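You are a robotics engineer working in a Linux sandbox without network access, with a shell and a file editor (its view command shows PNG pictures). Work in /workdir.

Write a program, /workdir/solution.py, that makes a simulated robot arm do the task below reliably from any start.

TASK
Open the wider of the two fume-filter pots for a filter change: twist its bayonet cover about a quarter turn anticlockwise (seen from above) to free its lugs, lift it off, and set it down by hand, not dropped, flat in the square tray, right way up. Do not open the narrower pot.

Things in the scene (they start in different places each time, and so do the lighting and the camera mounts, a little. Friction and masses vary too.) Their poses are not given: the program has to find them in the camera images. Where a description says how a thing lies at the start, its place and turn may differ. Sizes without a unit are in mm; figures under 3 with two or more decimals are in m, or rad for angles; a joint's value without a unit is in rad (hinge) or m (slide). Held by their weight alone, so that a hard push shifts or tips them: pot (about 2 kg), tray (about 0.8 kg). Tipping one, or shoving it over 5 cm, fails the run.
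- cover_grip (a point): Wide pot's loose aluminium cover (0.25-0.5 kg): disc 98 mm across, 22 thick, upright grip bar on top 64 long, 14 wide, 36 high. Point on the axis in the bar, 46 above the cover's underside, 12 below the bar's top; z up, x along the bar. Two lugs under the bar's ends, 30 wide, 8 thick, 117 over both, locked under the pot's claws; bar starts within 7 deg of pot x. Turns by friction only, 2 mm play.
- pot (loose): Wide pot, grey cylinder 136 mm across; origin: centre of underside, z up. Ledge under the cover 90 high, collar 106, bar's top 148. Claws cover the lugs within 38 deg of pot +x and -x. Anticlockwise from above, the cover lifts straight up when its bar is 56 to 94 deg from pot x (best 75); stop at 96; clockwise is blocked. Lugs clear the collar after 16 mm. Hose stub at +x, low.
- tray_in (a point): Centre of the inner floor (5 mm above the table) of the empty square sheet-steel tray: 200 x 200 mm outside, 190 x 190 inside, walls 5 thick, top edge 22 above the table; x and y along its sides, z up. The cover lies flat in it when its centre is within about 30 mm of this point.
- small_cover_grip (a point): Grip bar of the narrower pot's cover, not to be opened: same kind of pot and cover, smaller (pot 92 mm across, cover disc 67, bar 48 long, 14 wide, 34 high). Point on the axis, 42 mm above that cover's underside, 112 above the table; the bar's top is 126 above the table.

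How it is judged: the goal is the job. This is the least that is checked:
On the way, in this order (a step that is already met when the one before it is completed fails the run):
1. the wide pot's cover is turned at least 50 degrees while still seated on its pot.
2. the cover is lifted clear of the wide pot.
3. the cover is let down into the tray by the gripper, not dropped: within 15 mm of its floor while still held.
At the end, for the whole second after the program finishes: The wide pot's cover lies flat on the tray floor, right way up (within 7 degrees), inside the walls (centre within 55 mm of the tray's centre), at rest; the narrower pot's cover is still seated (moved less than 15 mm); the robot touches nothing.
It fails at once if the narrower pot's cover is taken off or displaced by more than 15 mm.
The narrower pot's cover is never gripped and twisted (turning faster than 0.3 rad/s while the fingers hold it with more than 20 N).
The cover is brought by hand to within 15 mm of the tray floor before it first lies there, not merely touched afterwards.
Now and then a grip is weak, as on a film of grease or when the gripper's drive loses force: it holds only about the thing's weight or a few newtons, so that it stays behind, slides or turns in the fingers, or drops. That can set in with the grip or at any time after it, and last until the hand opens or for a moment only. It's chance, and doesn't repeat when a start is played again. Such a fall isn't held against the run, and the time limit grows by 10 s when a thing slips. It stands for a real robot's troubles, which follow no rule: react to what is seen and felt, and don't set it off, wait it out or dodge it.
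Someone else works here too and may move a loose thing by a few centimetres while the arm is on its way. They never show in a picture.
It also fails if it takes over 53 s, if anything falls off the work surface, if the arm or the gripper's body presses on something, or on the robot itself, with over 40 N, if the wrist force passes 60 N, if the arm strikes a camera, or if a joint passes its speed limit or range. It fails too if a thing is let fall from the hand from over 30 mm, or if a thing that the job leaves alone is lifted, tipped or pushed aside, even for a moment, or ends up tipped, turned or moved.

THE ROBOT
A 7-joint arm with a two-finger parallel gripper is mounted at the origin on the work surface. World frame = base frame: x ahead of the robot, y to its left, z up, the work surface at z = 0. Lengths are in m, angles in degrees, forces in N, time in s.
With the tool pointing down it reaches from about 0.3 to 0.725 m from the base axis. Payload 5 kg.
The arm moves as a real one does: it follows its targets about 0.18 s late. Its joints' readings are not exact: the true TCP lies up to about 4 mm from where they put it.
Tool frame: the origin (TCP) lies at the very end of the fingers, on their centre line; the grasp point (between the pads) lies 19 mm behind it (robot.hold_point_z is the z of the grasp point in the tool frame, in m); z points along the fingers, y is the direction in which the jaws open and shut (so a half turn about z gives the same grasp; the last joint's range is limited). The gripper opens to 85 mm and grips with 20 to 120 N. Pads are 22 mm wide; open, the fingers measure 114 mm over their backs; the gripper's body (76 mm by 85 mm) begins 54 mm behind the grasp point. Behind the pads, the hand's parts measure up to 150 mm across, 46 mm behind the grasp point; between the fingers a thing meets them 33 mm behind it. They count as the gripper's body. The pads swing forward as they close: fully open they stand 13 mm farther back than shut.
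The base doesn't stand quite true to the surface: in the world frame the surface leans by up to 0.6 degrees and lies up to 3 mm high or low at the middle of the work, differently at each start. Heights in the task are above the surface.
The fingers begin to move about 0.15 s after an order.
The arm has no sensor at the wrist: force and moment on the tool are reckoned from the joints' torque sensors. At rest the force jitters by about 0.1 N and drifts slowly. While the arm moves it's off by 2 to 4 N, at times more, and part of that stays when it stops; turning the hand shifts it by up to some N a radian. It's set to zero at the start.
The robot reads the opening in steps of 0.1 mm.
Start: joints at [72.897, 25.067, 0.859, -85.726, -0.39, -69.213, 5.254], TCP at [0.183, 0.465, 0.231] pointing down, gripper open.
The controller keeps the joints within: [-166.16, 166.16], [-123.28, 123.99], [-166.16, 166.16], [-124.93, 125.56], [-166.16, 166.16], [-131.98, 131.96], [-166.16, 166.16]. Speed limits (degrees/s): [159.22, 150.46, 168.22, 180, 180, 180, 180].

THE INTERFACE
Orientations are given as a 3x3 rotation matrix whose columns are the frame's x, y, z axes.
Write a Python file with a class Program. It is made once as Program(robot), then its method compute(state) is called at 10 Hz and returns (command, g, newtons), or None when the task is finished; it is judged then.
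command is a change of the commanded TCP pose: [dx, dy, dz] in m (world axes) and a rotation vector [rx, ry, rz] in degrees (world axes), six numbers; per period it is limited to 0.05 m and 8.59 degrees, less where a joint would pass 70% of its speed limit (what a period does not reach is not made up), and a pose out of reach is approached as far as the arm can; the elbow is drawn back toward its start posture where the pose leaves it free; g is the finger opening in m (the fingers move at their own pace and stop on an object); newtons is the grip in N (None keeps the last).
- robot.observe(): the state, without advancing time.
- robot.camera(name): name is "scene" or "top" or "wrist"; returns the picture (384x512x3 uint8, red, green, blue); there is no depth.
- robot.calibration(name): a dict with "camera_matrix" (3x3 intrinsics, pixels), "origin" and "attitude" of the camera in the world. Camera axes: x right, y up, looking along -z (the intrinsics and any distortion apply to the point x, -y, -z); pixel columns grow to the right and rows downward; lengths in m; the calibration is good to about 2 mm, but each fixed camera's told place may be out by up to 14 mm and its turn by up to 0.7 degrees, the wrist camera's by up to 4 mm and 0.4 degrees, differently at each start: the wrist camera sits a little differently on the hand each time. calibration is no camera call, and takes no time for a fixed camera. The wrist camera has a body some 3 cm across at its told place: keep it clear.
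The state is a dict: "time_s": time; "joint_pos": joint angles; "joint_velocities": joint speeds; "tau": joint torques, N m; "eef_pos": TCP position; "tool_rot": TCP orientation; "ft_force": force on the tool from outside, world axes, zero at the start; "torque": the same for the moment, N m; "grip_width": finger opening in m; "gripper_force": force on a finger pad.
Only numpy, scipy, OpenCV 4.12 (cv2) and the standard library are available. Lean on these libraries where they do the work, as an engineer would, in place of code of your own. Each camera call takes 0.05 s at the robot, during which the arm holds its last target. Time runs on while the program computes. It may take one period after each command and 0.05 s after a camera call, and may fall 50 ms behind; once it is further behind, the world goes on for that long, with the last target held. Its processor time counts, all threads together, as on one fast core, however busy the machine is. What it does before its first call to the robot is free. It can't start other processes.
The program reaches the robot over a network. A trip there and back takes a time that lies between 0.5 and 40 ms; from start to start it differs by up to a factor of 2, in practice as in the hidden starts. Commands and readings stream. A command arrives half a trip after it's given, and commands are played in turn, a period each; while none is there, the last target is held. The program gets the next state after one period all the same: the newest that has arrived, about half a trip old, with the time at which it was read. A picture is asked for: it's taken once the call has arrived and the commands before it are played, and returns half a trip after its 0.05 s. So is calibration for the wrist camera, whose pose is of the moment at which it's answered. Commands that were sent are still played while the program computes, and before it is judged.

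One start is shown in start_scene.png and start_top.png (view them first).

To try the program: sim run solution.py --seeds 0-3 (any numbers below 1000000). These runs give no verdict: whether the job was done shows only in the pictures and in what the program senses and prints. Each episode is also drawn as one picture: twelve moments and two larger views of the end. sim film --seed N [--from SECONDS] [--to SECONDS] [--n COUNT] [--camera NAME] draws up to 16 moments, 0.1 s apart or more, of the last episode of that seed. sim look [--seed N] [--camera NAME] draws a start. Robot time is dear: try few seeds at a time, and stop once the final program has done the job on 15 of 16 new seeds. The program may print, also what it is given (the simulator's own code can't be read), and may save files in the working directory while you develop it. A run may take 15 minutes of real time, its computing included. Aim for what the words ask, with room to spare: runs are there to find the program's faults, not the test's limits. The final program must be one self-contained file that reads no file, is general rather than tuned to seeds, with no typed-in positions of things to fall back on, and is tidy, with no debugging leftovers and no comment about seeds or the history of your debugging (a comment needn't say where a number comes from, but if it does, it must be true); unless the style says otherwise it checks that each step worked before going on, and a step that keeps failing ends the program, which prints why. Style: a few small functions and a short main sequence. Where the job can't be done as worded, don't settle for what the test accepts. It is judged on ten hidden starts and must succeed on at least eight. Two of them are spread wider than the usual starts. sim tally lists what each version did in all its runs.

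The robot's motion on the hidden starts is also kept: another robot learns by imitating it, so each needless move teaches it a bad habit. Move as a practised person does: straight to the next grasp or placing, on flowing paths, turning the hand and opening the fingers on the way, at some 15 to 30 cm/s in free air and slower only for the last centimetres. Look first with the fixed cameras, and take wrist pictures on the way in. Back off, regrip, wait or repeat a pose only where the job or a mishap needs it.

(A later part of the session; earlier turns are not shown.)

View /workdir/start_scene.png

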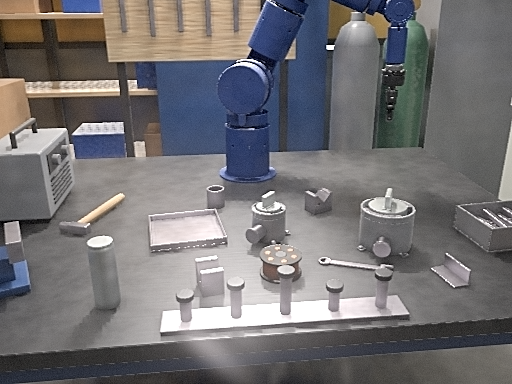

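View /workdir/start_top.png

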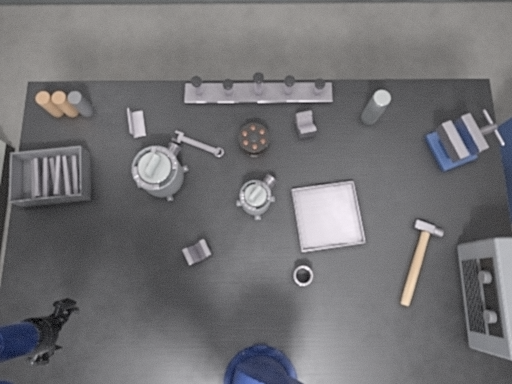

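```bash
cd /workdir; cat vis.py > probe2.py; cat >> probe2.py <<'E'
import pickle,time
from scipy.spatial.transform import Rotation as Rot
def down(y): return np.array([[np.cos(y),np.sin(y),0],[np.sin(y),-np.cos(y),0],[0,0,-1]])
POT=np.r_[ring(.049),ring(.068)]
class Program:
    def __init__(s, robot): s.r=robot; s.gen=s.main(); s.log=[]; s.pics=[]; s.g=.085
    def compute(s, st):
        s.st=st; s.log.append((st,getattr(s,'p',None)))
        c=next(s.gen,None)
        if c is None: pickle.dump((s.log,s.pics),open('/workdir/d/q_%d.pkl'%time.time_ns(),'wb')); return None
        return c,s.g,60
    def pic(s,tag,n='wrist'):
        t0=s.r.observe()
        c0=s.r.calibration(n); im=s.r.camera(n); t1=s.r.observe(); c=s.r.calibration(n); t2=s.r.observe()
        s.pics.append((tag,im,c0,c,t0,t1,t2)); return im,c
    def go(s,p,T,wait=0,at=()):
        p0=s.p.copy(); p=np.array(p); n=int(T*10)
        for i in range(1,n+1):
            u=i/n; q=p0+(p-p0)*u*u*(3-2*u); d=q-s.p; s.p=q
            yield [*d[:3],0,0,np.degrees(d[3])]
            if i in at: s.pic('mv')
        for i in range(wait): yield [0]*6
    def main(s):
        R=s.st['tool_rot']; s.p=np.r_[s.st['eef_pos'],np.arctan2(R[1,0],R[0,0])]
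        v=s.pic('top','top')
        p=match(v,POT,.11,(.52,0),(.22,.5),.0025,k=3)
        b=match(v,box(.064,.014),.148,p[1:3],(.004,.004),.002,np.radians(np.arange(-90,90,4)),k=3)
        tr=match(v,box(.2,.2),.02,(.52,0),(.22,.5),.004,np.radians(np.arange(-45,45,3)),k=3)
        print(p,b,tr)
        s.g=.05
        yield from s.go([p[1],p[2],.23,b[3]],2.5,5,(17,21))
        for z in (.185,.16,.124):
            v=s.pic('hover')
            p=match(v,POT,.11,p[1:3],(.04,.04),.001,k=3)
            b=match(v,box(.064,.014),.148,p[1:3],(.004,.004),.0005,b[3]+np.radians(np.arange(-10,10,1)),k=3)
            print(np.round(p,4),np.round(b,4))
            yield from s.go([b[1],b[2],z,b[3]],.6,5)
        s.pic('at'); s.g=0
        yield from s.go(s.p,1)
        s.pic('grip')
        yield from s.go(s.p+[0,0,0,np.radians(75)],1.6,4)
        s.pic('twisted')
        yield from s.go(s.p+[0,0,.07,0],1,4)
        s.pic('lifted')
        yield from s.go([tr[1],tr[2],*s.p[2:]],2,4)
        s.pic('tray'); s.pic('top','top')
        yield from s.go([tr[1],tr[2],.11,s.p[3]],.8,4)
        s.pic('tray')
        yield from s.go([tr[1],tr[2],.055,s.p[3]],.8)
        for i in range(20):
            if s.st['ft_force'][2]>3: break
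            yield from s.go(s.p-[0,0,.0015,0],.1)
        s.g=.05
        yield from s.go(s.p,.7)
        yield from s.go(s.p+[0,0,.08,0],.8,3)
        s.pic('end')
E
sim run probe2.py --seeds 0-1
cat > v2.py <<'E'
import pickle,glob,cv2,numpy as np,sys
np.set_printoptions(precision=4,suppress=True,linewidth=200)
log,pics=pickle.load(open(sorted(glob.glob('d/q_*'))[int(sys.argv[1])],'rb'))
for st,p in log:
    R=st['tool_rot'];print('%.2f'%st['time_s'],p,st['eef_pos'],'%.3f'%np.arctan2(R[1,0],R[0,0]),st['ft_force'].round(1),st['torque'].round(2),'%.4f %.1f'%(st['grip_width'],st['gripper_force']),'%.0f'%st['joint_pos'][6])
for tag,im,c0,c,t0,t1,t2 in pics: print(tag,t0['time_s'],t1['time_s'],t2['time_s'],c0['origin'],c['origin'],(c['origin']-t2['eef_pos'])@t2['tool_rot'])
ims=[p[1][...,::-1] for p in pics[1:]]
ims+=[ims[0]*0]*(-len(ims)%4)
cv2.imwrite('m.png',np.vstack([np.hstack(ims[i:i+4]) for i in range(0,len(ims),4)]))
E
python3 v2.py 0
```

View /workdir/m.png

```text
seed 0: ran (20.79 s, 0.17 s of it while the program computed)
  peaks (forces smoothed over 0.04 s; joint_speed as a share of its limit): {'wrist_N': 49.47, 'joint_speed': 0.34}
  printed:
    (0.8589333295822144, np.float64(0.5175000000000001), np.float64(0.0475), 0) (0.5724671483039856, np.float64(0.5155000000000001), np.float64(0.0455), np.float64(-0.6632251157578453)) (0.8964788317680359, np.float64(0.548), np.float64(0.404), np.float64(-0.2617993877991494))
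    [0.7561 0.5065 0.0495 0.    ] [ 0.8013  0.507   0.0505 -0.5934]
    [0.6564 0.5075 0.0485 0.    ] [ 0.7793  0.509   0.05   -0.5934]
    [0.5995 0.5065 0.0465 0.    ] [ 0.7693  0.5065  0.0485 -0.6109]
seed 1: ran (20.87 s, 0.15 s of it while the program computed)
  peaks (forces smoothed over 0.04 s; joint_speed as a share of its limit): {'wrist_N': 32.85, 'joint_speed': 0.44}
  printed:
    (0.7799890041351318, np.float64(0.6), np.float64(-0.28500000000000003), 0) (0.7550129890441895, np.float64(0.602), np.float64(-0.281), np.float64(0.5934119456780721)) (0.9041399359703064, np.float64(0.6), np.float64(0.28), np.float64(0.0))
    [ 0.8866  0.614  -0.301   0.    ] [ 0.7271  0.613  -0.3025  0.6283]
    [ 0.7873  0.613  -0.301   0.    ] [ 0.6331  0.614  -0.3015  0.6283]
    [ 0.6593  0.614  -0.301   0.    ] [ 0.6115  0.6125 -0.3025  0.6283]
seed 0 drawn, picture: /workdir/pics/film_4_0.png
seed 1 drawn, picture: /workdir/pics/film_4_1.png
2 run
0.00 None [0.1824 0.4651 0.2308] 1.197 [0. 0. 0.] [ 0.01 -0.01  0.  ] 0.0853 0.0 5
0.31 [0.1843 0.4616 0.2308 1.1943] [0.1824 0.4651 0.2308] 1.197 [ 0.   0.1 -0.1] [-0.    0.01  0.  ] 0.0853 0.0 5
0.41 [0.19   0.4515 0.2308 1.1862] [0.1823 0.4649 0.2306] 1.198 [-0.4  0.9  0.7] [ 0.07 -0.02  0.05] 0.0809 0.0 5
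0.51 [0.199  0.4353 0.2307 1.1731] [0.1835 0.4596 0.2291] 1.201 [-0.6  1.8  0.8] [ 0.14 -0.01  0.05] 0.0674 0.0 5
0.61 [0.211  0.4137 0.2307 1.1557] [0.1901 0.4472 0.2287] 1.191 [ 1.2  1.1 -0.7] [ 0.04  0.01 -0.08] 0.0528 0.0 4
0.71 [0.2258 0.3871 0.2307 1.1343] [0.202  0.4286 0.23  ] 1.173 [-1.5  1.  -1.4] [-0.04  0.1   0.12] 0.0500 0.0 2
0.81 [0.243  0.3563 0.2307 1.1095] [0.2153 0.4061 0.2309] 1.154 [-0.9  2.  -0.1] [0.05 0.05 0.13] 0.0500 0.0 1
0.91 [0.2623 0.3216 0.2306 1.0816] [0.2304 0.3792 0.2311] 1.133 [0.3 3.3 0.8] [ 0.16 -0.05  0.11] 0.0500 0.0 -2
1.01 [0.2833 0.2839 0.2306 1.0512] [0.248  0.348  0.2312] 1.109 [-1.3  0.4  0.1] [0.05 0.04 0.06] 0.0500 0.0 -5
1.11 [0.3058 0.2435 0.2305 1.0187] [0.2678 0.3131 0.2315] 1.081 [-0.   1.6 -0.9] [-0.01  0.05  0.06] 0.0500 0.0 -9
1.21 [0.3294 0.2011 0.2305 0.9846] [0.2892 0.2753 0.2318] 1.051 [-0.5  1.2  0.8] [ 0.1  -0.05  0.08] 0.0500 0.0 -13
1.31 [0.3538 0.1573 0.2305 0.9493] [0.3119 0.2352 0.232 ] 1.018 [-0.6  2.6  1.2] [ 0.14 -0.04  0.17] 0.0500 0.0 -18
1.41 [0.3787 0.1126 0.2304 0.9134] [0.3352 0.193  0.2328] 0.983 [ 0.2  0.4 -0.1] [0.01 0.   0.01] 0.0500 0.0 -24
1.51 [0.4037 0.0676 0.2304 0.8772] [0.3574 0.1489 0.2331] 0.946 [-1.   0.5 -0.2] [-0.01  0.08  0.06] 0.0500 0.0 -30
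1.61 [0.4286 0.0229 0.2303 0.8412] [0.3842 0.1065 0.234 ] 0.908 [ 0.4  1.5 -0.4] [ 0.02 -0.    0.1 ] 0.0500 0.0 -35
1.71 [ 0.453  -0.021   0.2303  0.8059] [0.4089 0.0631 0.2343] 0.870 [-0.8  0.2  0. ] [0.   0.02 0.04] 0.0500 0.0 -41
1.81 [ 0.4766 -0.0633  0.2302  0.7718] [0.433  0.0186 0.2344] 0.832 [-2.   1.6 -0.9] [0.02 0.11 0.17] 0.0500 0.0 -46
1.91 [ 0.4991 -0.1037  0.2302  0.7393] [ 0.456  -0.0287  0.2354] 0.788 [-0.4 -0.9  1. ] [-0.01 -0.04 -0.02] 0.0500 0.0 -50
2.09 [ 0.5201 -0.1415  0.2301  0.7089] [ 0.4904 -0.097   0.234 ] 0.729 [-0.5 -0.5 -1.8] [-0.1   0.09  0.1 ] 0.0500 0.0 -54
2.19 [ 0.5394 -0.1761  0.2301  0.681 ] [ 0.5014 -0.1189  0.2341] 0.714 [-2.3  1.3 -1.8] [0.   0.22 0.08] 0.0500 0.0 -55
2.29 [ 0.5566 -0.207   0.2301  0.6562] [ 0.5213 -0.1466  0.2372] 0.692 [-1.5  2.9 -0.2] [0.08 0.09 0.24] 0.0500 0.0 -56
2.39 [ 0.5713 -0.2335  0.2301  0.6348] [ 0.5404 -0.18    0.2375] 0.666 [-0.1  1.5  0. ] [0.01 0.01 0.16] 0.0500 0.0 -57
2.58 [ 0.5834 -0.2552  0.23    0.6174] [ 0.5645 -0.2271  0.2333] 0.628 [-0.9  0.5 -0.8] [-0.02  0.02  0.14] 0.0500 0.0 -57
2.67 [ 0.5924 -0.2714  0.23    0.6044] [ 0.57   -0.2414  0.2338] 0.619 [-2.2  1.  -1.3] [0.01 0.18 0.1 ] 0.0500 0.0 -57
2.77 [ 0.598  -0.2815  0.23    0.5962] [ 0.5811 -0.2575  0.2369] 0.610 [-2.5  0.8  0. ] [0.   0.09 0.15] 0.0500 0.0 -57
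2.88 [ 0.6    -0.285   0.23    0.5934] [ 0.5901 -0.2715  0.2362] 0.600 [-1.2  0.4  0.4] [ 0.   -0.01  0.12] 0.0500 0.0 -56
2.98 [ 0.6    -0.285   0.23    0.5934] [ 0.5942 -0.2802  0.2337] 0.592 [-2.3  0.2  0.1] [-0.01 -0.    0.14] 0.0500 0.0 -56
3.08 [ 0.6    -0.285   0.23    0.5934] [ 0.5952 -0.2833  0.2327] 0.589 [-2.2  0.6  1. ] [ 0.03 -0.02  0.15] 0.0500 0.0 -56
3.17 [ 0.6    -0.285   0.23    0.5934] [ 0.5966 -0.2821  0.2326] 0.592 [-1.7  0.9  0.7] [ 0.04 -0.01  0.12] 0.0500 0.0 -56
3.27 [ 0.6    -0.285   0.23    0.5934] [ 0.5978 -0.2806  0.2318] 0.594 [-1.5  0.6  0.4] [ 0.03 -0.    0.07] 0.0500 0.0 -55
3.38 [ 0.6    -0.285   0.23    0.5934] [ 0.5986 -0.2804  0.2312] 0.595 [-2.3  0.9  0.6] [0.04 0.01 0.12] 0.0500 0.0 -55
3.56 [ 0.601  -0.2863  0.2267  0.596 ] [ 0.5995 -0.2813  0.2302] 0.594 [-1.4  1.4  0.2] [0.05 0.01 0.14] 0.0500 0.0 -55
3.66 [ 0.6034 -0.2895  0.2183  0.6025] [ 0.5992 -0.2823  0.2297] 0.595 [-1.5  1.3 -0.1] [0.02 0.05 0.14] 0.0500 0.0 -55
3.76 [ 0.6065 -0.2938  0.2075  0.6109] [ 0.5986 -0.2834  0.2275] 0.596 [-2.3  2.6 -1.1] [0.05 0.21 0.23] 0.0500 0.0 -55
3.86 [ 0.6096 -0.298   0.1967  0.6193] [ 0.6023 -0.2868  0.2202] 0.604 [-2.   1.3  0.5] [0.03 0.06 0.15] 0.0500 0.0 -55
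3.96 [ 0.612  -0.3012  0.1883  0.6257] [ 0.6052 -0.2907  0.2077] 0.612 [-1.7  0.6  1.2] [ 0.04 -0.06  0.09] 0.0500 0.0 -56
4.06 [ 0.613  -0.3025  0.185   0.6283] [ 0.607  -0.2943  0.1948] 0.619 [-1.8  0.7 -1.1] [-0.01  0.09  0.11] 0.0500 0.0 -56
4.16 [ 0.613  -0.3025  0.185   0.6283] [ 0.6083 -0.2967  0.1865] 0.624 [-1.3  0.8 -1.1] [-0.01  0.07  0.13] 0.0500 0.0 -56
4.26 [ 0.613  -0.3025  0.185   0.6283] [ 0.6098 -0.298   0.1845] 0.626 [-1.4  0.2 -0.2] [-0.01  0.07  0.07] 0.0500 0.0 -56
4.36 [ 0.613  -0.3025  0.185   0.6283] [ 0.6109 -0.2985  0.1842] 0.628 [-2.4  1.2 -1.1] [0.01 0.14 0.15] 0.0500 0.0 -56
4.46 [ 0.613  -0.3025  0.185   0.6283] [ 0.611  -0.2984  0.1832] 0.631 [-2.5  0.1 -0.7] [-0.03  0.14  0.09] 0.0500 0.0 -56
4.56 [ 0.613  -0.3025  0.185   0.6283] [ 0.6105 -0.298   0.1818] 0.630 [-2.2  0.4 -1.6] [-0.03  0.16  0.08] 0.0500 0.0 -56
4.74 [ 0.6131 -0.3024  0.1831  0.6283] [ 0.6109 -0.2982  0.1835] 0.630 [-1.8  0.6 -1.3] [-0.01  0.15  0.13] 0.0500 0.0 -56
4.84 [ 0.6133 -0.3022  0.1785  0.6283] [ 0.6114 -0.2988  0.1843] 0.629 [-1.6  0.7 -0.1] [0.   0.06 0.1 ] 0.0500 0.0 -56
4.94 [ 0.6135 -0.302   0.1725  0.6283] [ 0.6116 -0.2988  0.1822] 0.628 [-1.2  0.1  0.1] [-0.01  0.04  0.05] 0.0500 0.0 -56
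5.04 [ 0.6137 -0.3018  0.1665  0.6283] [ 0.6119 -0.2983  0.1782] 0.629 [-1.3  0.4  0.9] [ 0.03 -0.02  0.06] 0.0500 0.0 -56
5.14 [ 0.6139 -0.3016  0.1619  0.6283] [ 0.6123 -0.2982  0.1741] 0.629 [-0.6  0.9  1.6] [ 0.07 -0.12  0.09] 0.0500 0.0 -56
5.24 [ 0.614  -0.3015  0.16    0.6283] [ 0.6126 -0.2982  0.1705] 0.628 [-1.3  1.7  1.4] [ 0.09 -0.09  0.17] 0.0500 0.0 -56
5.34 [ 0.614  -0.3015  0.16    0.6283] [ 0.6127 -0.2981  0.1669] 0.628 [-1.3  1.3  1.6] [ 0.09 -0.09  0.15] 0.0500 0.0 -55
5.44 [ 0.614  -0.3015  0.16    0.6283] [ 0.6125 -0.2978  0.1635] 0.628 [-1.5 -0.   2.1] [ 0.05 -0.11  0.04] 0.0500 0.0 -55
5.54 [ 0.614  -0.3015  0.16    0.6283] [ 0.6124 -0.2976  0.1615] 0.628 [-1.   0.4  1.5] [ 0.04 -0.09  0.06] 0.0500 0.0 -55
5.64 [ 0.614  -0.3015  0.16    0.6283] [ 0.6123 -0.2976  0.1608] 0.628 [-1.9  0.2  1.4] [ 0.04 -0.06  0.07] 0.0500 0.0 -55
5.74 [ 0.614  -0.3015  0.16    0.6283] [ 0.6121 -0.2976  0.1601] 0.628 [-2.   0.2  1.8] [ 0.06 -0.11  0.07] 0.0500 0.0 -55
5.93 [ 0.6139 -0.3016  0.1573  0.6283] [ 0.612  -0.2973  0.159 ] 0.628 [-2.2  0.2  1.6] [ 0.03 -0.07  0.07] 0.0500 0.0 -55
6.03 [ 0.6136 -0.3018  0.1507  0.6283] [ 0.6122 -0.2976  0.1581] 0.628 [-2.5 -0.2  2. ] [ 0.05 -0.08  0.06] 0.0500 0.0 -55
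6.13 [ 0.6133 -0.302   0.142   0.6283] [ 0.6124 -0.2979  0.1552] 0.628 [-2.2  0.5  1. ] [ 0.03 -0.    0.11] 0.0500 0.0 -55
6.23 [ 0.6129 -0.3022  0.1333  0.6283] [ 0.6124 -0.2981  0.1504] 0.628 [-2.7  0.8  1. ] [0.03 0.01 0.13] 0.0500 0.0 -55
6.33 [ 0.6126 -0.3024  0.1267  0.6283] [ 0.6121 -0.2981  0.1424] 0.629 [-3.1  1.2  0.3] [0.02 0.05 0.17] 0.0500 0.0 -55
6.43 [ 0.6125 -0.3025  0.124   0.6283] [ 0.6112 -0.2979  0.1332] 0.629 [-1.9  1.4 -0.2] [0.03 0.06 0.15] 0.0500 0.0 -55
6.53 [ 0.6125 -0.3025  0.124   0.6283] [ 0.6102 -0.2981  0.1268] 0.628 [-0.2  0.3 -0.3] [ 0.02 -0.02  0.02] 0.0500 0.0 -55
6.63 [ 0.6125 -0.3025  0.124   0.6283] [ 0.6098 -0.299   0.1247] 0.627 [0.3 0.9 0.1] [ 0.02 -0.03  0.06] 0.0500 0.0 -55
6.73 [ 0.6125 -0.3025  0.124   0.6283] [ 0.6102 -0.2991  0.1242] 0.627 [-0.2  0.9  0.4] [ 0.03 -0.02  0.07] 0.0500 0.0 -55
6.83 [ 0.6125 -0.3025  0.124   0.6283] [ 0.6105 -0.2985  0.1236] 0.628 [-0.1  1.2  0.5] [ 0.04 -0.04  0.1 ] 0.0500 0.0 -55
6.93 [ 0.6125 -0.3025  0.124   0.6283] [ 0.6104 -0.2982  0.1231] 0.628 [0.3 1.4 0.3] [ 0.04 -0.03  0.1 ] 0.0500 0.0 -55
7.12 [ 0.6125 -0.3025  0.124   0.6283] [ 0.6101 -0.2983  0.1225] 0.628 [0.3 0.8 0.6] [ 0.03 -0.06  0.05] 0.0500 0.0 -54
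7.22 [ 0.6125 -0.3025  0.124   0.6283] [ 0.61   -0.2984  0.1223] 0.628 [0.3 0.9 0.6] [ 0.02 -0.05  0.03] 0.0453 0.0 -54
7.32 [ 0.6125 -0.3025  0.124   0.6283] [ 0.61   -0.2983  0.122 ] 0.628 [0.  0.6 0.9] [ 0.03 -0.05  0.06] 0.0305 0.0 -54
7.42 [ 0.6125 -0.3025  0.124   0.6283] [ 0.6109 -0.299   0.1223] 0.629 [ 3.9 -3.7  0.8] [-0.66 -0.8   0.13] 0.0155 2.5 -54
7.52 [ 0.6125 -0.3025  0.124   0.6283] [ 0.6109 -0.2985  0.1226] 0.628 [-1.3  0.8 -3.4] [ 0.02 -0.03  0.1 ] 0.0130 62.3 -54
7.62 [ 0.6125 -0.3025  0.124   0.6283] [ 0.6108 -0.2983  0.123 ] 0.628 [-1.5  1.1 -4.2] [0.02 0.05 0.11] 0.0130 62.3 -54
7.72 [ 0.6125 -0.3025  0.124   0.6283] [ 0.6111 -0.2985  0.1237] 0.628 [-0.8  0.8 -3.6] [ 0.02 -0.01  0.07] 0.0130 62.3 -54
7.82 [ 0.6125 -0.3025  0.124   0.6283] [ 0.6113 -0.2987  0.1242] 0.628 [-0.6  0.6 -3.3] [ 0.04 -0.03  0.06] 0.0130 62.3 -54
7.92 [ 0.6125 -0.3025  0.124   0.6283] [ 0.6113 -0.2987  0.1244] 0.628 [-0.7  0.5 -3.8] [ 0.01 -0.01  0.07] 0.0130 62.3 -54
8.02 [ 0.6125 -0.3025  0.124   0.6283] [ 0.6113 -0.2987  0.1244] 0.628 [-0.4  0.4 -3.4] [ 0.02 -0.03  0.04] 0.0130 62.3 -54
8.20 [ 0.6125 -0.3025  0.124   0.643 ] [ 0.6113 -0.2987  0.1245] 0.628 [-0.3  0.6 -3.5] [ 0.02 -0.03  0.05] 0.0130 62.3 -54
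8.30 [ 0.6125 -0.3025  0.124   0.6846] [ 0.6111 -0.2989  0.1245] 0.634 [-0.5  0.  -3.2] [ 0.01 -0.04  0.03] 0.0130 62.3 -54
8.40 [ 0.6125 -0.3025  0.124   0.7491] [ 0.6109 -0.299   0.1244] 0.661 [-0.8  0.4 -3.5] [0.   0.   0.04] 0.0130 62.3 -56
8.50 [ 0.6125 -0.3025  0.124   0.8328] [ 0.6108 -0.2988  0.1244] 0.708 [-0.9  0.3 -3.3] [ 0.02 -0.02  0.05] 0.0130 62.3 -58
8.60 [ 0.6125 -0.3025  0.124   0.9319] [ 0.6107 -0.2987  0.1244] 0.776 [-1.3  0.9 -3.9] [0.03 0.03 0.1 ] 0.0130 62.3 -62
8.70 [ 0.6125 -0.3025  0.124   1.0425] [ 0.6105 -0.2986  0.1244] 0.862 [ 1.8 -0.9 -4.1] [-0.19 -0.63 -0.01] 0.0130 62.2 -66
8.80 [ 0.6125 -0.3025  0.124   1.1607] [ 0.6106 -0.2986  0.1247] 0.961 [ 3.2  0.  -5.5] [-0.31 -0.76  0.05] 0.0130 62.1 -72
8.90 [ 0.6125 -0.3025  0.124   1.2828] [ 0.6103 -0.2986  0.1246] 1.072 [ 2.1 -1.9 -4.3] [-0.45 -0.6  -0.  ] 0.0130 62.1 -77
9.00 [ 0.6125 -0.3025  0.124   1.4049] [ 0.6101 -0.2987  0.1246] 1.189 [ 3.5 -0.5 -6.3] [-0.39 -0.65 -0.01] 0.0130 62.1 -84
9.10 [ 0.6125 -0.3025  0.124   1.5231] [ 0.6101 -0.2984  0.1246] 1.309 [ 4.5 -2.  -6.1] [-0.45 -0.73 -0.18] 0.0130 62.0 -90
9.20 [ 0.6125 -0.3025  0.124   1.6337] [ 0.6098 -0.2987  0.1246] 1.428 [ 3.7 -1.6 -5.3] [-0.42 -0.55 -0.19] 0.0130 61.9 -96
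9.30 [ 0.6125 -0.3025  0.124   1.7328] [ 0.6099 -0.2986  0.1246] 1.542 [ 4.3  1.7 -6.4] [-0.28 -0.74 -0.06] 0.0130 62.0 -102
9.40 [ 0.6125 -0.3025  0.124   1.8165] [ 0.6102 -0.2983  0.1247] 1.649 [ 4.6  1.  -5.1] [-0.36 -0.83 -0.07] 0.0130 62.3 -108
9.50 [ 0.6125 -0.3025  0.124   1.8811] [ 0.6102 -0.2987  0.125 ] 1.743 [ 5.9 -1.5 -4.1] [-0.63 -0.82 -0.27] 0.0130 62.3 -113
9.60 [ 0.6125 -0.3025  0.124   1.9226] [ 0.6102 -0.2987  0.125 ] 1.820 [ 5.4  1.2 -3.9] [-0.4  -0.78 -0.2 ] 0.0130 62.3 -117
9.70 [ 0.6125 -0.3025  0.124   1.9373] [ 0.6103 -0.2985  0.125 ] 1.877 [ 6.2  2.  -3.3] [-0.22 -0.88 -0.26] 0.0130 62.3 -121
9.80 [ 0.6125 -0.3025  0.124   1.9373] [ 0.6104 -0.2984  0.125 ] 1.912 [ 4.   1.4 -3.1] [-0.17 -0.8  -0.1 ] 0.0130 62.3 -123
9.90 [ 0.6125 -0.3025  0.124   1.9373] [ 0.6104 -0.2984  0.125 ] 1.930 [ 4.   1.6 -4. ] [-0.26 -0.8  -0.08] 0.0130 62.3 -124
10.00 [ 0.6125 -0.3025  0.124   1.9373] [ 0.6097 -0.2985  0.1249] 1.936 [ 4.9  1.5 -4. ] [-0.24 -0.9  -0.11] 0.0130 62.4 -124
10.10 [ 0.6125 -0.3025  0.124   1.9373] [ 0.6082 -0.2989  0.1249] 1.937 [ 4.3  1.8 -4.7] [-0.15 -0.75 -0.17] 0.0130 62.2 -124
10.28 [ 0.6125 -0.3025  0.126   1.9373] [ 0.6094 -0.2996  0.1273] 1.937 [ 1.8  2.2 -4.4] [ 0.03 -0.05 -0.17] 0.0130 62.3 -125
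10.38 [ 0.6125 -0.3025  0.1313  1.9373] [ 0.611  -0.2986  0.1282] 1.938 [ 1.6  2.6 -4.2] [ 0.08 -0.03 -0.16] 0.0130 62.3 -125
10.48 [ 0.6125 -0.3025  0.1391  1.9373] [ 0.6131 -0.2989  0.1302] 1.938 [ 1.3  1.6 -4. ] [-0.25  0.37 -0.22] 0.0130 62.2 -125
10.58 [ 0.6125 -0.3025  0.1486  1.9373] [ 0.6117 -0.2989  0.1337] 1.937 [ 2.4  3.7 -4.9] [ 0.06 -0.05 -0.23] 0.0130 62.3 -125
10.68 [ 0.6125 -0.3025  0.159   1.9373] [ 0.6104 -0.2984  0.1382] 1.937 [ 2.1  2.7 -5.9] [-0.03 -0.06 -0.22] 0.0130 62.3 -125
10.78 [ 0.6125 -0.3025  0.1694  1.9373] [ 0.6099 -0.2979  0.1464] 1.937 [ 3.   2.8 -4.9] [ 0.07 -0.07 -0.27] 0.0130 62.3 -125
10.88 [ 0.6125 -0.3025  0.1789  1.9373] [ 0.6104 -0.2985  0.1589] 1.937 [ 4.1  3.  -4.9] [-0.   -0.1  -0.35] 0.0130 62.3 -126
10.98 [ 0.6125 -0.3025  0.1867  1.9373] [ 0.6108 -0.2993  0.1717] 1.936 [ 2.   3.4 -4.4] [ 0.02 -0.06 -0.19] 0.0130 62.3 -126
11.08 [ 0.6125 -0.3025  0.192   1.9373] [ 0.6108 -0.2997  0.1817] 1.936 [ 2.2  3.9 -4.4] [ 0.01 -0.06 -0.24] 0.0130 62.3 -126
11.18 [ 0.6125 -0.3025  0.194   1.9373] [ 0.6107 -0.2996  0.1884] 1.936 [ 2.2  3.  -4.4] [ 0.   -0.04 -0.2 ] 0.0130 62.3 -126
11.28 [ 0.6125 -0.3025  0.194   1.9373] [ 0.611  -0.2989  0.1921] 1.937 [ 1.7  1.1 -5.1] [-0.1  -0.02 -0.14] 0.0130 62.3 -126
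11.38 [ 0.6125 -0.3025  0.194   1.9373] [ 0.6116 -0.2975  0.1936] 1.939 [ 2.8  2.5 -4.8] [ 0.01 -0.09 -0.21] 0.0130 62.3 -126
11.48 [ 0.6125 -0.3025  0.194   1.9373] [ 0.6114 -0.2973  0.1942] 1.939 [ 2.6  1.8 -4.7] [-0.   -0.07 -0.24] 0.0130 62.3 -126
11.58 [ 0.6125 -0.3025  0.194   1.9373] [ 0.6108 -0.2983  0.1949] 1.938 [ 3.1  2.2 -4.9] [-0.03 -0.06 -0.28] 0.0130 62.3 -126
11.77 [ 0.6124 -0.2983  0.194   1.9373] [ 0.6107 -0.2987  0.1957] 1.937 [ 2.4  1.9 -5.5] [-0.11 -0.06 -0.23] 0.0130 62.3 -127
11.87 [ 0.6122 -0.2862  0.194   1.9373] [ 0.611  -0.297   0.1956] 1.938 [ 2.6  0.1 -5.1] [-0.17 -0.13 -0.19] 0.0130 62.3 -127
11.97 [ 0.6117 -0.2671  0.194   1.9373] [ 0.6099 -0.2904  0.1943] 1.935 [ 2.8  0.  -4.2] [-0.12 -0.08 -0.25] 0.0130 62.3 -126
12.07 [ 0.6112 -0.2419  0.194   1.9373] [ 0.6089 -0.2765  0.1928] 1.935 [ 2.1 -0.1 -3.7] [-0.02 -0.03 -0.21] 0.0130 62.3 -125
12.17 [ 0.6105 -0.2115  0.194   1.9373] [ 0.6084 -0.2564  0.1935] 1.935 [ 2.5  1.8 -5.7] [-0.16 -0.08 -0.23] 0.0130 62.3 -123
12.27 [ 0.6098 -0.1767  0.194   1.9373] [ 0.6083 -0.2306  0.1944] 1.935 [ 1.7  1.7 -3.7] [ 0.01 -0.04 -0.14] 0.0130 62.3 -121
12.37 [ 0.609  -0.1384  0.194   1.9373] [ 0.6078 -0.1996  0.1949] 1.935 [ 1.   1.7 -4.9] [-0.09 -0.05 -0.11] 0.0130 62.3 -119
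12.47 [ 0.6081 -0.0975  0.194   1.9373] [ 0.6071 -0.1644  0.1952] 1.935 [ 2.3  2.8 -3.1] [ 0.11 -0.05 -0.19] 0.0130 62.3 -116
12.57 [ 0.6072 -0.0548  0.194   1.9373] [ 0.6065 -0.1259  0.1956] 1.935 [ 1.5  3.3 -3.4] [ 0.1  -0.03 -0.15] 0.0130 62.3 -113
12.67 [ 0.6062 -0.0113  0.194   1.9373] [ 0.6058 -0.0849  0.1959] 1.936 [ 1.6  3.1 -2.6] [ 0.18 -0.04 -0.16] 0.0130 62.3 -109
12.77 [0.6053 0.0323 0.194  1.9373] [ 0.605  -0.0424  0.1962] 1.936 [ 0.5  2.6 -4.7] [-0.01 -0.03 -0.07] 0.0130 62.3 -105
12.87 [0.6044 0.075  0.194  1.9373] [0.6042 0.0009 0.1964] 1.937 [ 1.8  3.9 -4.5] [ 0.11 -0.05 -0.18] 0.0130 62.3 -101
12.97 [0.6035 0.1159 0.194  1.9373] [0.6025 0.0432 0.1964] 1.935 [ 2.3  2.8 -4.3] [ 0.08 -0.11 -0.19] 0.0130 62.3 -97
13.07 [0.6027 0.1542 0.194  1.9373] [0.6016 0.0841 0.1983] 1.932 [ 1.5  2.9 -4.4] [ 0.04  0.   -0.16] 0.0130 62.3 -93
13.17 [0.602  0.189  0.194  1.9373] [0.6021 0.1232 0.2009] 1.930 [ 1.4  1.7 -3.6] [ 0.02 -0.02 -0.15] 0.0130 62.3 -89
13.27 [0.6013 0.2194 0.194  1.9373] [0.6016 0.1614 0.201 ] 1.932 [ 2.8  3.5 -3.9] [ 0.16 -0.05 -0.24] 0.0130 62.3 -86
13.37 [0.6008 0.2446 0.194  1.9373] [0.6005 0.1959 0.2003] 1.934 [ 2.6  2.7 -4. ] [ 0.14 -0.05 -0.24] 0.0130 62.3 -83
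13.47 [0.6003 0.2637 0.194  1.9373] [0.5996 0.2254 0.1999] 1.935 [ 2.7  4.2 -3.6] [ 0.21 -0.05 -0.24] 0.0130 62.3 -80
13.57 [0.6001 0.2758 0.194  1.9373] [0.599  0.2495 0.1996] 1.936 [ 2.2  2.8 -4.9] [ 0.07 -0.04 -0.19] 0.0130 62.3 -78
13.67 [0.6    0.28   0.194  1.9373] [0.5983 0.2674 0.1992] 1.937 [ 2.7  4.1 -4.1] [ 0.21 -0.06 -0.25] 0.0130 62.3 -77
13.77 [0.6    0.28   0.194  1.9373] [0.5981 0.2778 0.1983] 1.938 [ 2.8  4.3 -6. ] [ 0.01 -0.07 -0.26] 0.0130 62.3 -76
13.87 [0.6    0.28   0.194  1.9373] [0.598  0.2821 0.1965] 1.938 [ 2.3  4.5 -5.9] [ 0.04 -0.05 -0.22] 0.0130 62.3 -76
13.97 [0.6    0.28   0.194  1.9373] [0.598  0.2824 0.1953] 1.936 [ 1.5  3.8 -6. ] [-0.05 -0.04 -0.17] 0.0130 62.3 -76
14.07 [0.6    0.28   0.194  1.9373] [0.5983 0.283  0.1953] 1.936 [ 1.6  3.5 -5.3] [-0.03 -0.04 -0.17] 0.0130 62.3 -76
14.31 [0.6    0.28   0.1904 1.9373] [0.598  0.2855 0.1948] 1.940 [ 1.8  4.  -4.9] [ 0.05 -0.04 -0.17] 0.0130 62.3 -76
14.41 [0.6    0.28   0.1809 1.9373] [0.598  0.2844 0.194 ] 1.938 [ 1.6  3.8 -4.6] [ 0.01 -0.07 -0.14] 0.0130 62.3 -76
14.51 [0.6    0.28   0.1674 1.9373] [0.5997 0.2842 0.1904] 1.935 [ 2.   4.  -3.8] [ 0.04 -0.11 -0.15] 0.0130 62.3 -76
14.61 [0.6    0.28   0.152  1.9373] [0.5998 0.2839 0.1793] 1.935 [ 2.7  3.8 -3.7] [ 0.05 -0.07 -0.27] 0.0130 62.3 -76
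14.71 [0.6    0.28   0.1366 1.9373] [0.5983 0.2834 0.1641] 1.936 [ 2.6  3.3 -3.3] [ 0.15 -0.05 -0.25] 0.0130 62.3 -76
14.81 [0.6    0.28   0.1231 1.9373] [0.5979 0.2833 0.1489] 1.936 [ 2.   3.  -4.1] [ 0.09 -0.03 -0.18] 0.0130 62.3 -76
14.91 [0.6    0.28   0.1136 1.9373] [0.5978 0.2832 0.1343] 1.936 [ 0.1  4.3 -4. ] [ 0.14  0.   -0.05] 0.0130 62.3 -76
15.01 [0.6    0.28   0.11   1.9373] [0.5976 0.2832 0.122 ] 1.936 [ 1.9  1.3 -4.7] [ 0.05 -0.06 -0.17] 0.0130 62.3 -76
15.11 [0.6    0.28   0.11   1.9373] [0.5973 0.2832 0.114 ] 1.937 [ 1.3  0.5 -3.7] [ 0.12 -0.03 -0.13] 0.0130 62.3 -76
15.21 [0.6    0.28   0.11   1.9373] [0.5976 0.2835 0.1112] 1.937 [ 1.3  1.5 -4.2] [ 0.08 -0.02 -0.15] 0.0130 62.3 -76
15.31 [0.6    0.28   0.11   1.9373] [0.5982 0.2839 0.1111] 1.937 [ 1.4  2.  -4.6] [ 0.03 -0.04 -0.12] 0.0130 62.3 -76
15.41 [0.6    0.28   0.11   1.9373] [0.5982 0.284  0.1111] 1.937 [ 1.4  1.8 -4.4] [ 0.03 -0.05 -0.15] 0.0130 62.3 -76
15.59 [0.6    0.28   0.1076 1.9373] [0.5982 0.2838 0.1111] 1.937 [ 1.3  1.5 -4.6] [-0.   -0.02 -0.11] 0.0130 62.3 -76
15.69 [0.6    0.28   0.1014 1.9373] [0.5986 0.2842 0.1102] 1.938 [ 1.2  1.8 -4.3] [-0.01  0.01 -0.11] 0.0130 62.3 -76
15.79 [0.6    0.28   0.0926 1.9373] [0.5993 0.2846 0.1067] 1.937 [ 1.   2.6 -4. ] [ 0.05 -0.04 -0.08] 0.0130 62.3 -76
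15.89 [0.6    0.28   0.0825 1.9373] [0.5988 0.2842 0.0995] 1.937 [-0.1  2.7 -4.9] [-0.02 -0.   -0.03] 0.0130 62.3 -76
15.99 [0.6    0.28   0.0724 1.9373] [0.5983 0.2839 0.09  ] 1.937 [ 0.1  2.2 -3.8] [ 0.06  0.   -0.01] 0.0130 62.3 -76
16.09 [0.6    0.28   0.0636 1.9373] [0.598  0.2838 0.0799] 1.937 [ 1.3  1.5 -3.1] [ 0.14 -0.01 -0.12] 0.0130 62.3 -76
16.19 [0.6    0.28   0.0574 1.9373] [0.5978 0.2837 0.0703] 1.938 [ 0.9  2.5 -3.9] [ 0.1  -0.01 -0.08] 0.0130 62.3 -76
16.29 [0.6    0.28   0.055  1.9373] [0.5976 0.2837 0.0624] 1.938 [ 1.3  3.5 -4. ] [ 0.13 -0.03 -0.13] 0.0130 62.3 -76
16.39 [0.6    0.28   0.0535 1.9373] [0.5976 0.2836 0.0574] 1.938 [ 1.1  2.4 -4.4] [ 0.06 -0.03 -0.11] 0.0130 62.3 -76
16.49 [0.6    0.28   0.052  1.9373] [0.598  0.2838 0.0553] 1.937 [ 1.2  2.6 -3.8] [ 0.07 -0.04 -0.12] 0.0130 62.3 -76
16.59 [0.6    0.28   0.0505 1.9373] [0.5984 0.2841 0.0542] 1.937 [ 1.2  2.8 -3.4] [ 0.15 -0.03 -0.12] 0.0130 62.3 -76
16.69 [0.6    0.28   0.049  1.9373] [0.5985 0.2841 0.0529] 1.937 [ 0.7  2.6 -2.8] [ 0.16 -0.   -0.08] 0.0130 62.3 -76
16.79 [0.6    0.28   0.0475 1.9373] [0.5984 0.284  0.0511] 1.937 [ 0.8  2.3 -3.3] [ 0.12 -0.02 -0.1 ] 0.0130 62.3 -76
16.89 [0.6    0.28   0.046  1.9373] [0.5982 0.284  0.0493] 1.937 [ 1.   2.7 -3.5] [ 0.12 -0.02 -0.11] 0.0130 62.3 -76
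16.99 [0.6    0.28   0.0445 1.9373] [0.5982 0.2839 0.0477] 1.937 [ 0.6  2.5 -3.5] [ 0.13 -0.01 -0.06] 0.0130 62.3 -76
17.09 [0.6    0.28   0.043  1.9373] [0.5982 0.2839 0.0462] 1.937 [ 0.7  2.5 -3.5] [ 0.12 -0.01 -0.08] 0.0130 62.3 -76
17.19 [0.6    0.28   0.0415 1.9373] [0.5982 0.2839 0.0447] 1.937 [ 0.9  3.9 -3.4] [ 0.16 -0.01 -0.11] 0.0130 62.3 -76
17.29 [0.6    0.28   0.04   1.9373] [0.5982 0.2839 0.0432] 1.937 [ 0.8  3.1 -3. ] [ 0.18 -0.01 -0.08] 0.0130 62.3 -76
17.39 [0.6    0.28   0.0385 1.9373] [0.5982 0.2839 0.0417] 1.938 [ 1.6  3.1 -3.7] [ 0.12 -0.03 -0.14] 0.0130 62.3 -76
17.49 [0.6    0.28   0.037  1.9373] [0.5982 0.2839 0.0402] 1.937 [ 1.7  3.2 -3.4] [ 0.15 -0.03 -0.15] 0.0130 62.3 -76
17.59 [0.6    0.28   0.0355 1.9373] [0.5982 0.2839 0.0386] 1.937 [ 1.8  3.4 -3.5] [ 0.12 -0.02 -0.16] 0.0130 62.3 -76
17.69 [0.6    0.28   0.034  1.9373] [0.5983 0.2839 0.0373] 1.938 [2.4 2.6 5.5] [ 0.05  0.16 -0.13] 0.0130 63.7 -76
17.79 [0.6    0.28   0.034  1.9373] [0.5985 0.2838 0.0369] 1.937 [ 0.1  5.8 33.4] [ 0.76  1.17 -0.14] 0.0130 67.7 -76
17.89 [0.6    0.28   0.034  1.9373] [0.5988 0.284  0.0365] 1.937 [1.2 4.1 0.1] [ 0.14 -0.02 -0.14] 0.0177 0.0 -76
17.99 [0.6    0.28   0.034  1.9373] [0.5986 0.2841 0.0353] 1.938 [0.4 3.7 0.1] [ 0.11  0.01 -0.06] 0.0325 0.0 -76
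18.09 [0.6    0.28   0.034  1.9373] [0.5982 0.2839 0.0344] 1.937 [0.8 3.6 0.3] [ 0.1  -0.02 -0.09] 0.0474 0.0 -76
18.19 [0.6    0.28   0.034  1.9373] [0.598  0.2838 0.0343] 1.937 [1.  3.3 0.7] [ 0.15 -0.03 -0.11] 0.0500 0.0 -76
18.29 [0.6    0.28   0.034  1.9373] [0.5979 0.2838 0.0343] 1.937 [1.  3.  0.5] [ 0.12 -0.03 -0.11] 0.0500 0.0 -76
18.39 [0.6    0.28   0.034  1.9373] [0.5979 0.2838 0.0343] 1.937 [1.  3.  0.5] [ 0.14 -0.02 -0.1 ] 0.0500 0.0 -76
18.49 [0.6    0.28   0.0374 1.9373] [0.5978 0.2837 0.0343] 1.938 [0.7 3.1 0.7] [ 0.12 -0.01 -0.08] 0.0500 0.0 -76
18.59 [0.6    0.28   0.0465 1.9373] [0.5976 0.2839 0.0343] 1.937 [0.9 3.  0.5] [ 0.1  -0.02 -0.1 ] 0.0500 0.0 -76
18.69 [0.6    0.28   0.0593 1.9373] [0.5958 0.2831 0.0347] 1.938 [ 1.5  3.  -0.5] [ 0.1  -0.04 -0.13] 0.0500 0.0 -76
18.79 [0.6    0.28   0.074  1.9373] [0.594  0.2814 0.0427] 1.938 [ 1.8  2.3 -2.5] [-0.07 -0.05 -0.22] 0.0500 0.0 -77
18.89 [0.6    0.28   0.0887 1.9373] [0.5969 0.2816 0.0597] 1.936 [ 1.1  2.1 -0.3] [ 0.04 -0.05 -0.1 ] 0.0500 0.0 -77
18.99 [0.6    0.28   0.1015 1.9373] [0.5993 0.2814 0.0784] 1.935 [2.5 1.3 0.5] [ 0.03 -0.06 -0.19] 0.0500 0.0 -77
19.09 [0.6    0.28   0.1106 1.9373] [0.5996 0.2824 0.0938] 1.936 [ 2.6  1.3 -0.4] [-0.05 -0.07 -0.22] 0.0500 0.0 -77
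19.19 [0.6    0.28   0.114  1.9373] [0.5987 0.285  0.1048] 1.939 [1.6 3.  0.7] [ 0.11 -0.03 -0.15] 0.0500 0.0 -77
19.29 [0.6    0.28   0.114  1.9373] [0.598  0.2864 0.1112] 1.941 [ 3.3  2.8 -0.7] [-0.   -0.09 -0.29] 0.0500 0.0 -77
19.39 [0.6    0.28   0.114  1.9373] [0.5978 0.2857 0.1135] 1.940 [ 3.8  2.6 -1. ] [-0.05 -0.1  -0.32] 0.0500 0.0 -77
19.49 [0.6    0.28   0.114  1.9373] [0.5977 0.2844 0.1137] 1.938 [ 3.2  2.  -0.6] [-0.01 -0.09 -0.28] 0.0500 0.0 -77
top 0.0 0.0583 0.0583 [0.278  0.0189 1.2134] [0.278  0.0189 1.2134] [-0.3818  0.2519 -0.9821]
mv 1.9083 1.9833 1.9917 [0.4954 0.0329 0.3786] [ 0.5139 -0.0006  0.3789] [ 0.0736 -0.0182 -0.1429]
mv 2.3917 2.4667 2.475 [ 0.5867 -0.1222  0.3806] [ 0.5986 -0.1437  0.3795] [ 0.074  -0.021  -0.1431]
hover 3.375 3.45 3.4583 [ 0.6492 -0.2241  0.374 ] [ 0.6496 -0.2245  0.3737] [ 0.0736 -0.0182 -0.1429]
hover 4.5583 4.625 4.6417 [ 0.66   -0.2403  0.3245] [ 0.66   -0.2403  0.3246] [ 0.0736 -0.0182 -0.1428]
hover 5.7417 5.8167 5.8333 [ 0.661  -0.2397  0.3029] [ 0.661  -0.2396  0.3024] [ 0.0736 -0.0182 -0.1429]
at 6.9333 7.0083 7.0167 [ 0.6595 -0.2404  0.2659] [ 0.6594 -0.2405  0.2656] [ 0.0736 -0.0182 -0.1429]
grip 8.0167 8.0917 8.1 [ 0.6599 -0.2407  0.2673] [ 0.6599 -0.2407  0.2674] [ 0.0736 -0.0182 -0.1429]
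twisted 10.1 10.175 10.1833 [ 0.5654 -0.2369  0.2681] [ 0.5654 -0.2373  0.269 ] [ 0.0736 -0.0182 -0.1429]
lifted 11.5833 11.6583 11.6667 [ 0.5673 -0.2362  0.3378] [ 0.5672 -0.2364  0.3381] [ 0.0736 -0.0182 -0.1428]
tray 14.0667 14.1417 14.15 [0.555  0.3451 0.3382] [0.5549 0.3459 0.3382] [ 0.0735 -0.0182 -0.1429]
top 14.15 14.2083 14.2083 [0.278  0.0189 1.2134] [0.278  0.0189 1.2134] [-0.132  -0.3927 -1.019 ]
tray 15.4083 15.4833 15.4917 [0.5549 0.3462 0.254 ] [0.5548 0.3461 0.254 ] [ 0.0736 -0.0182 -0.1429]
end 19.4917 19.5667 19.575 [0.5543 0.3466 0.2566] [0.5545 0.3462 0.2567] [ 0.0736 -0.0182 -0.1429]
```

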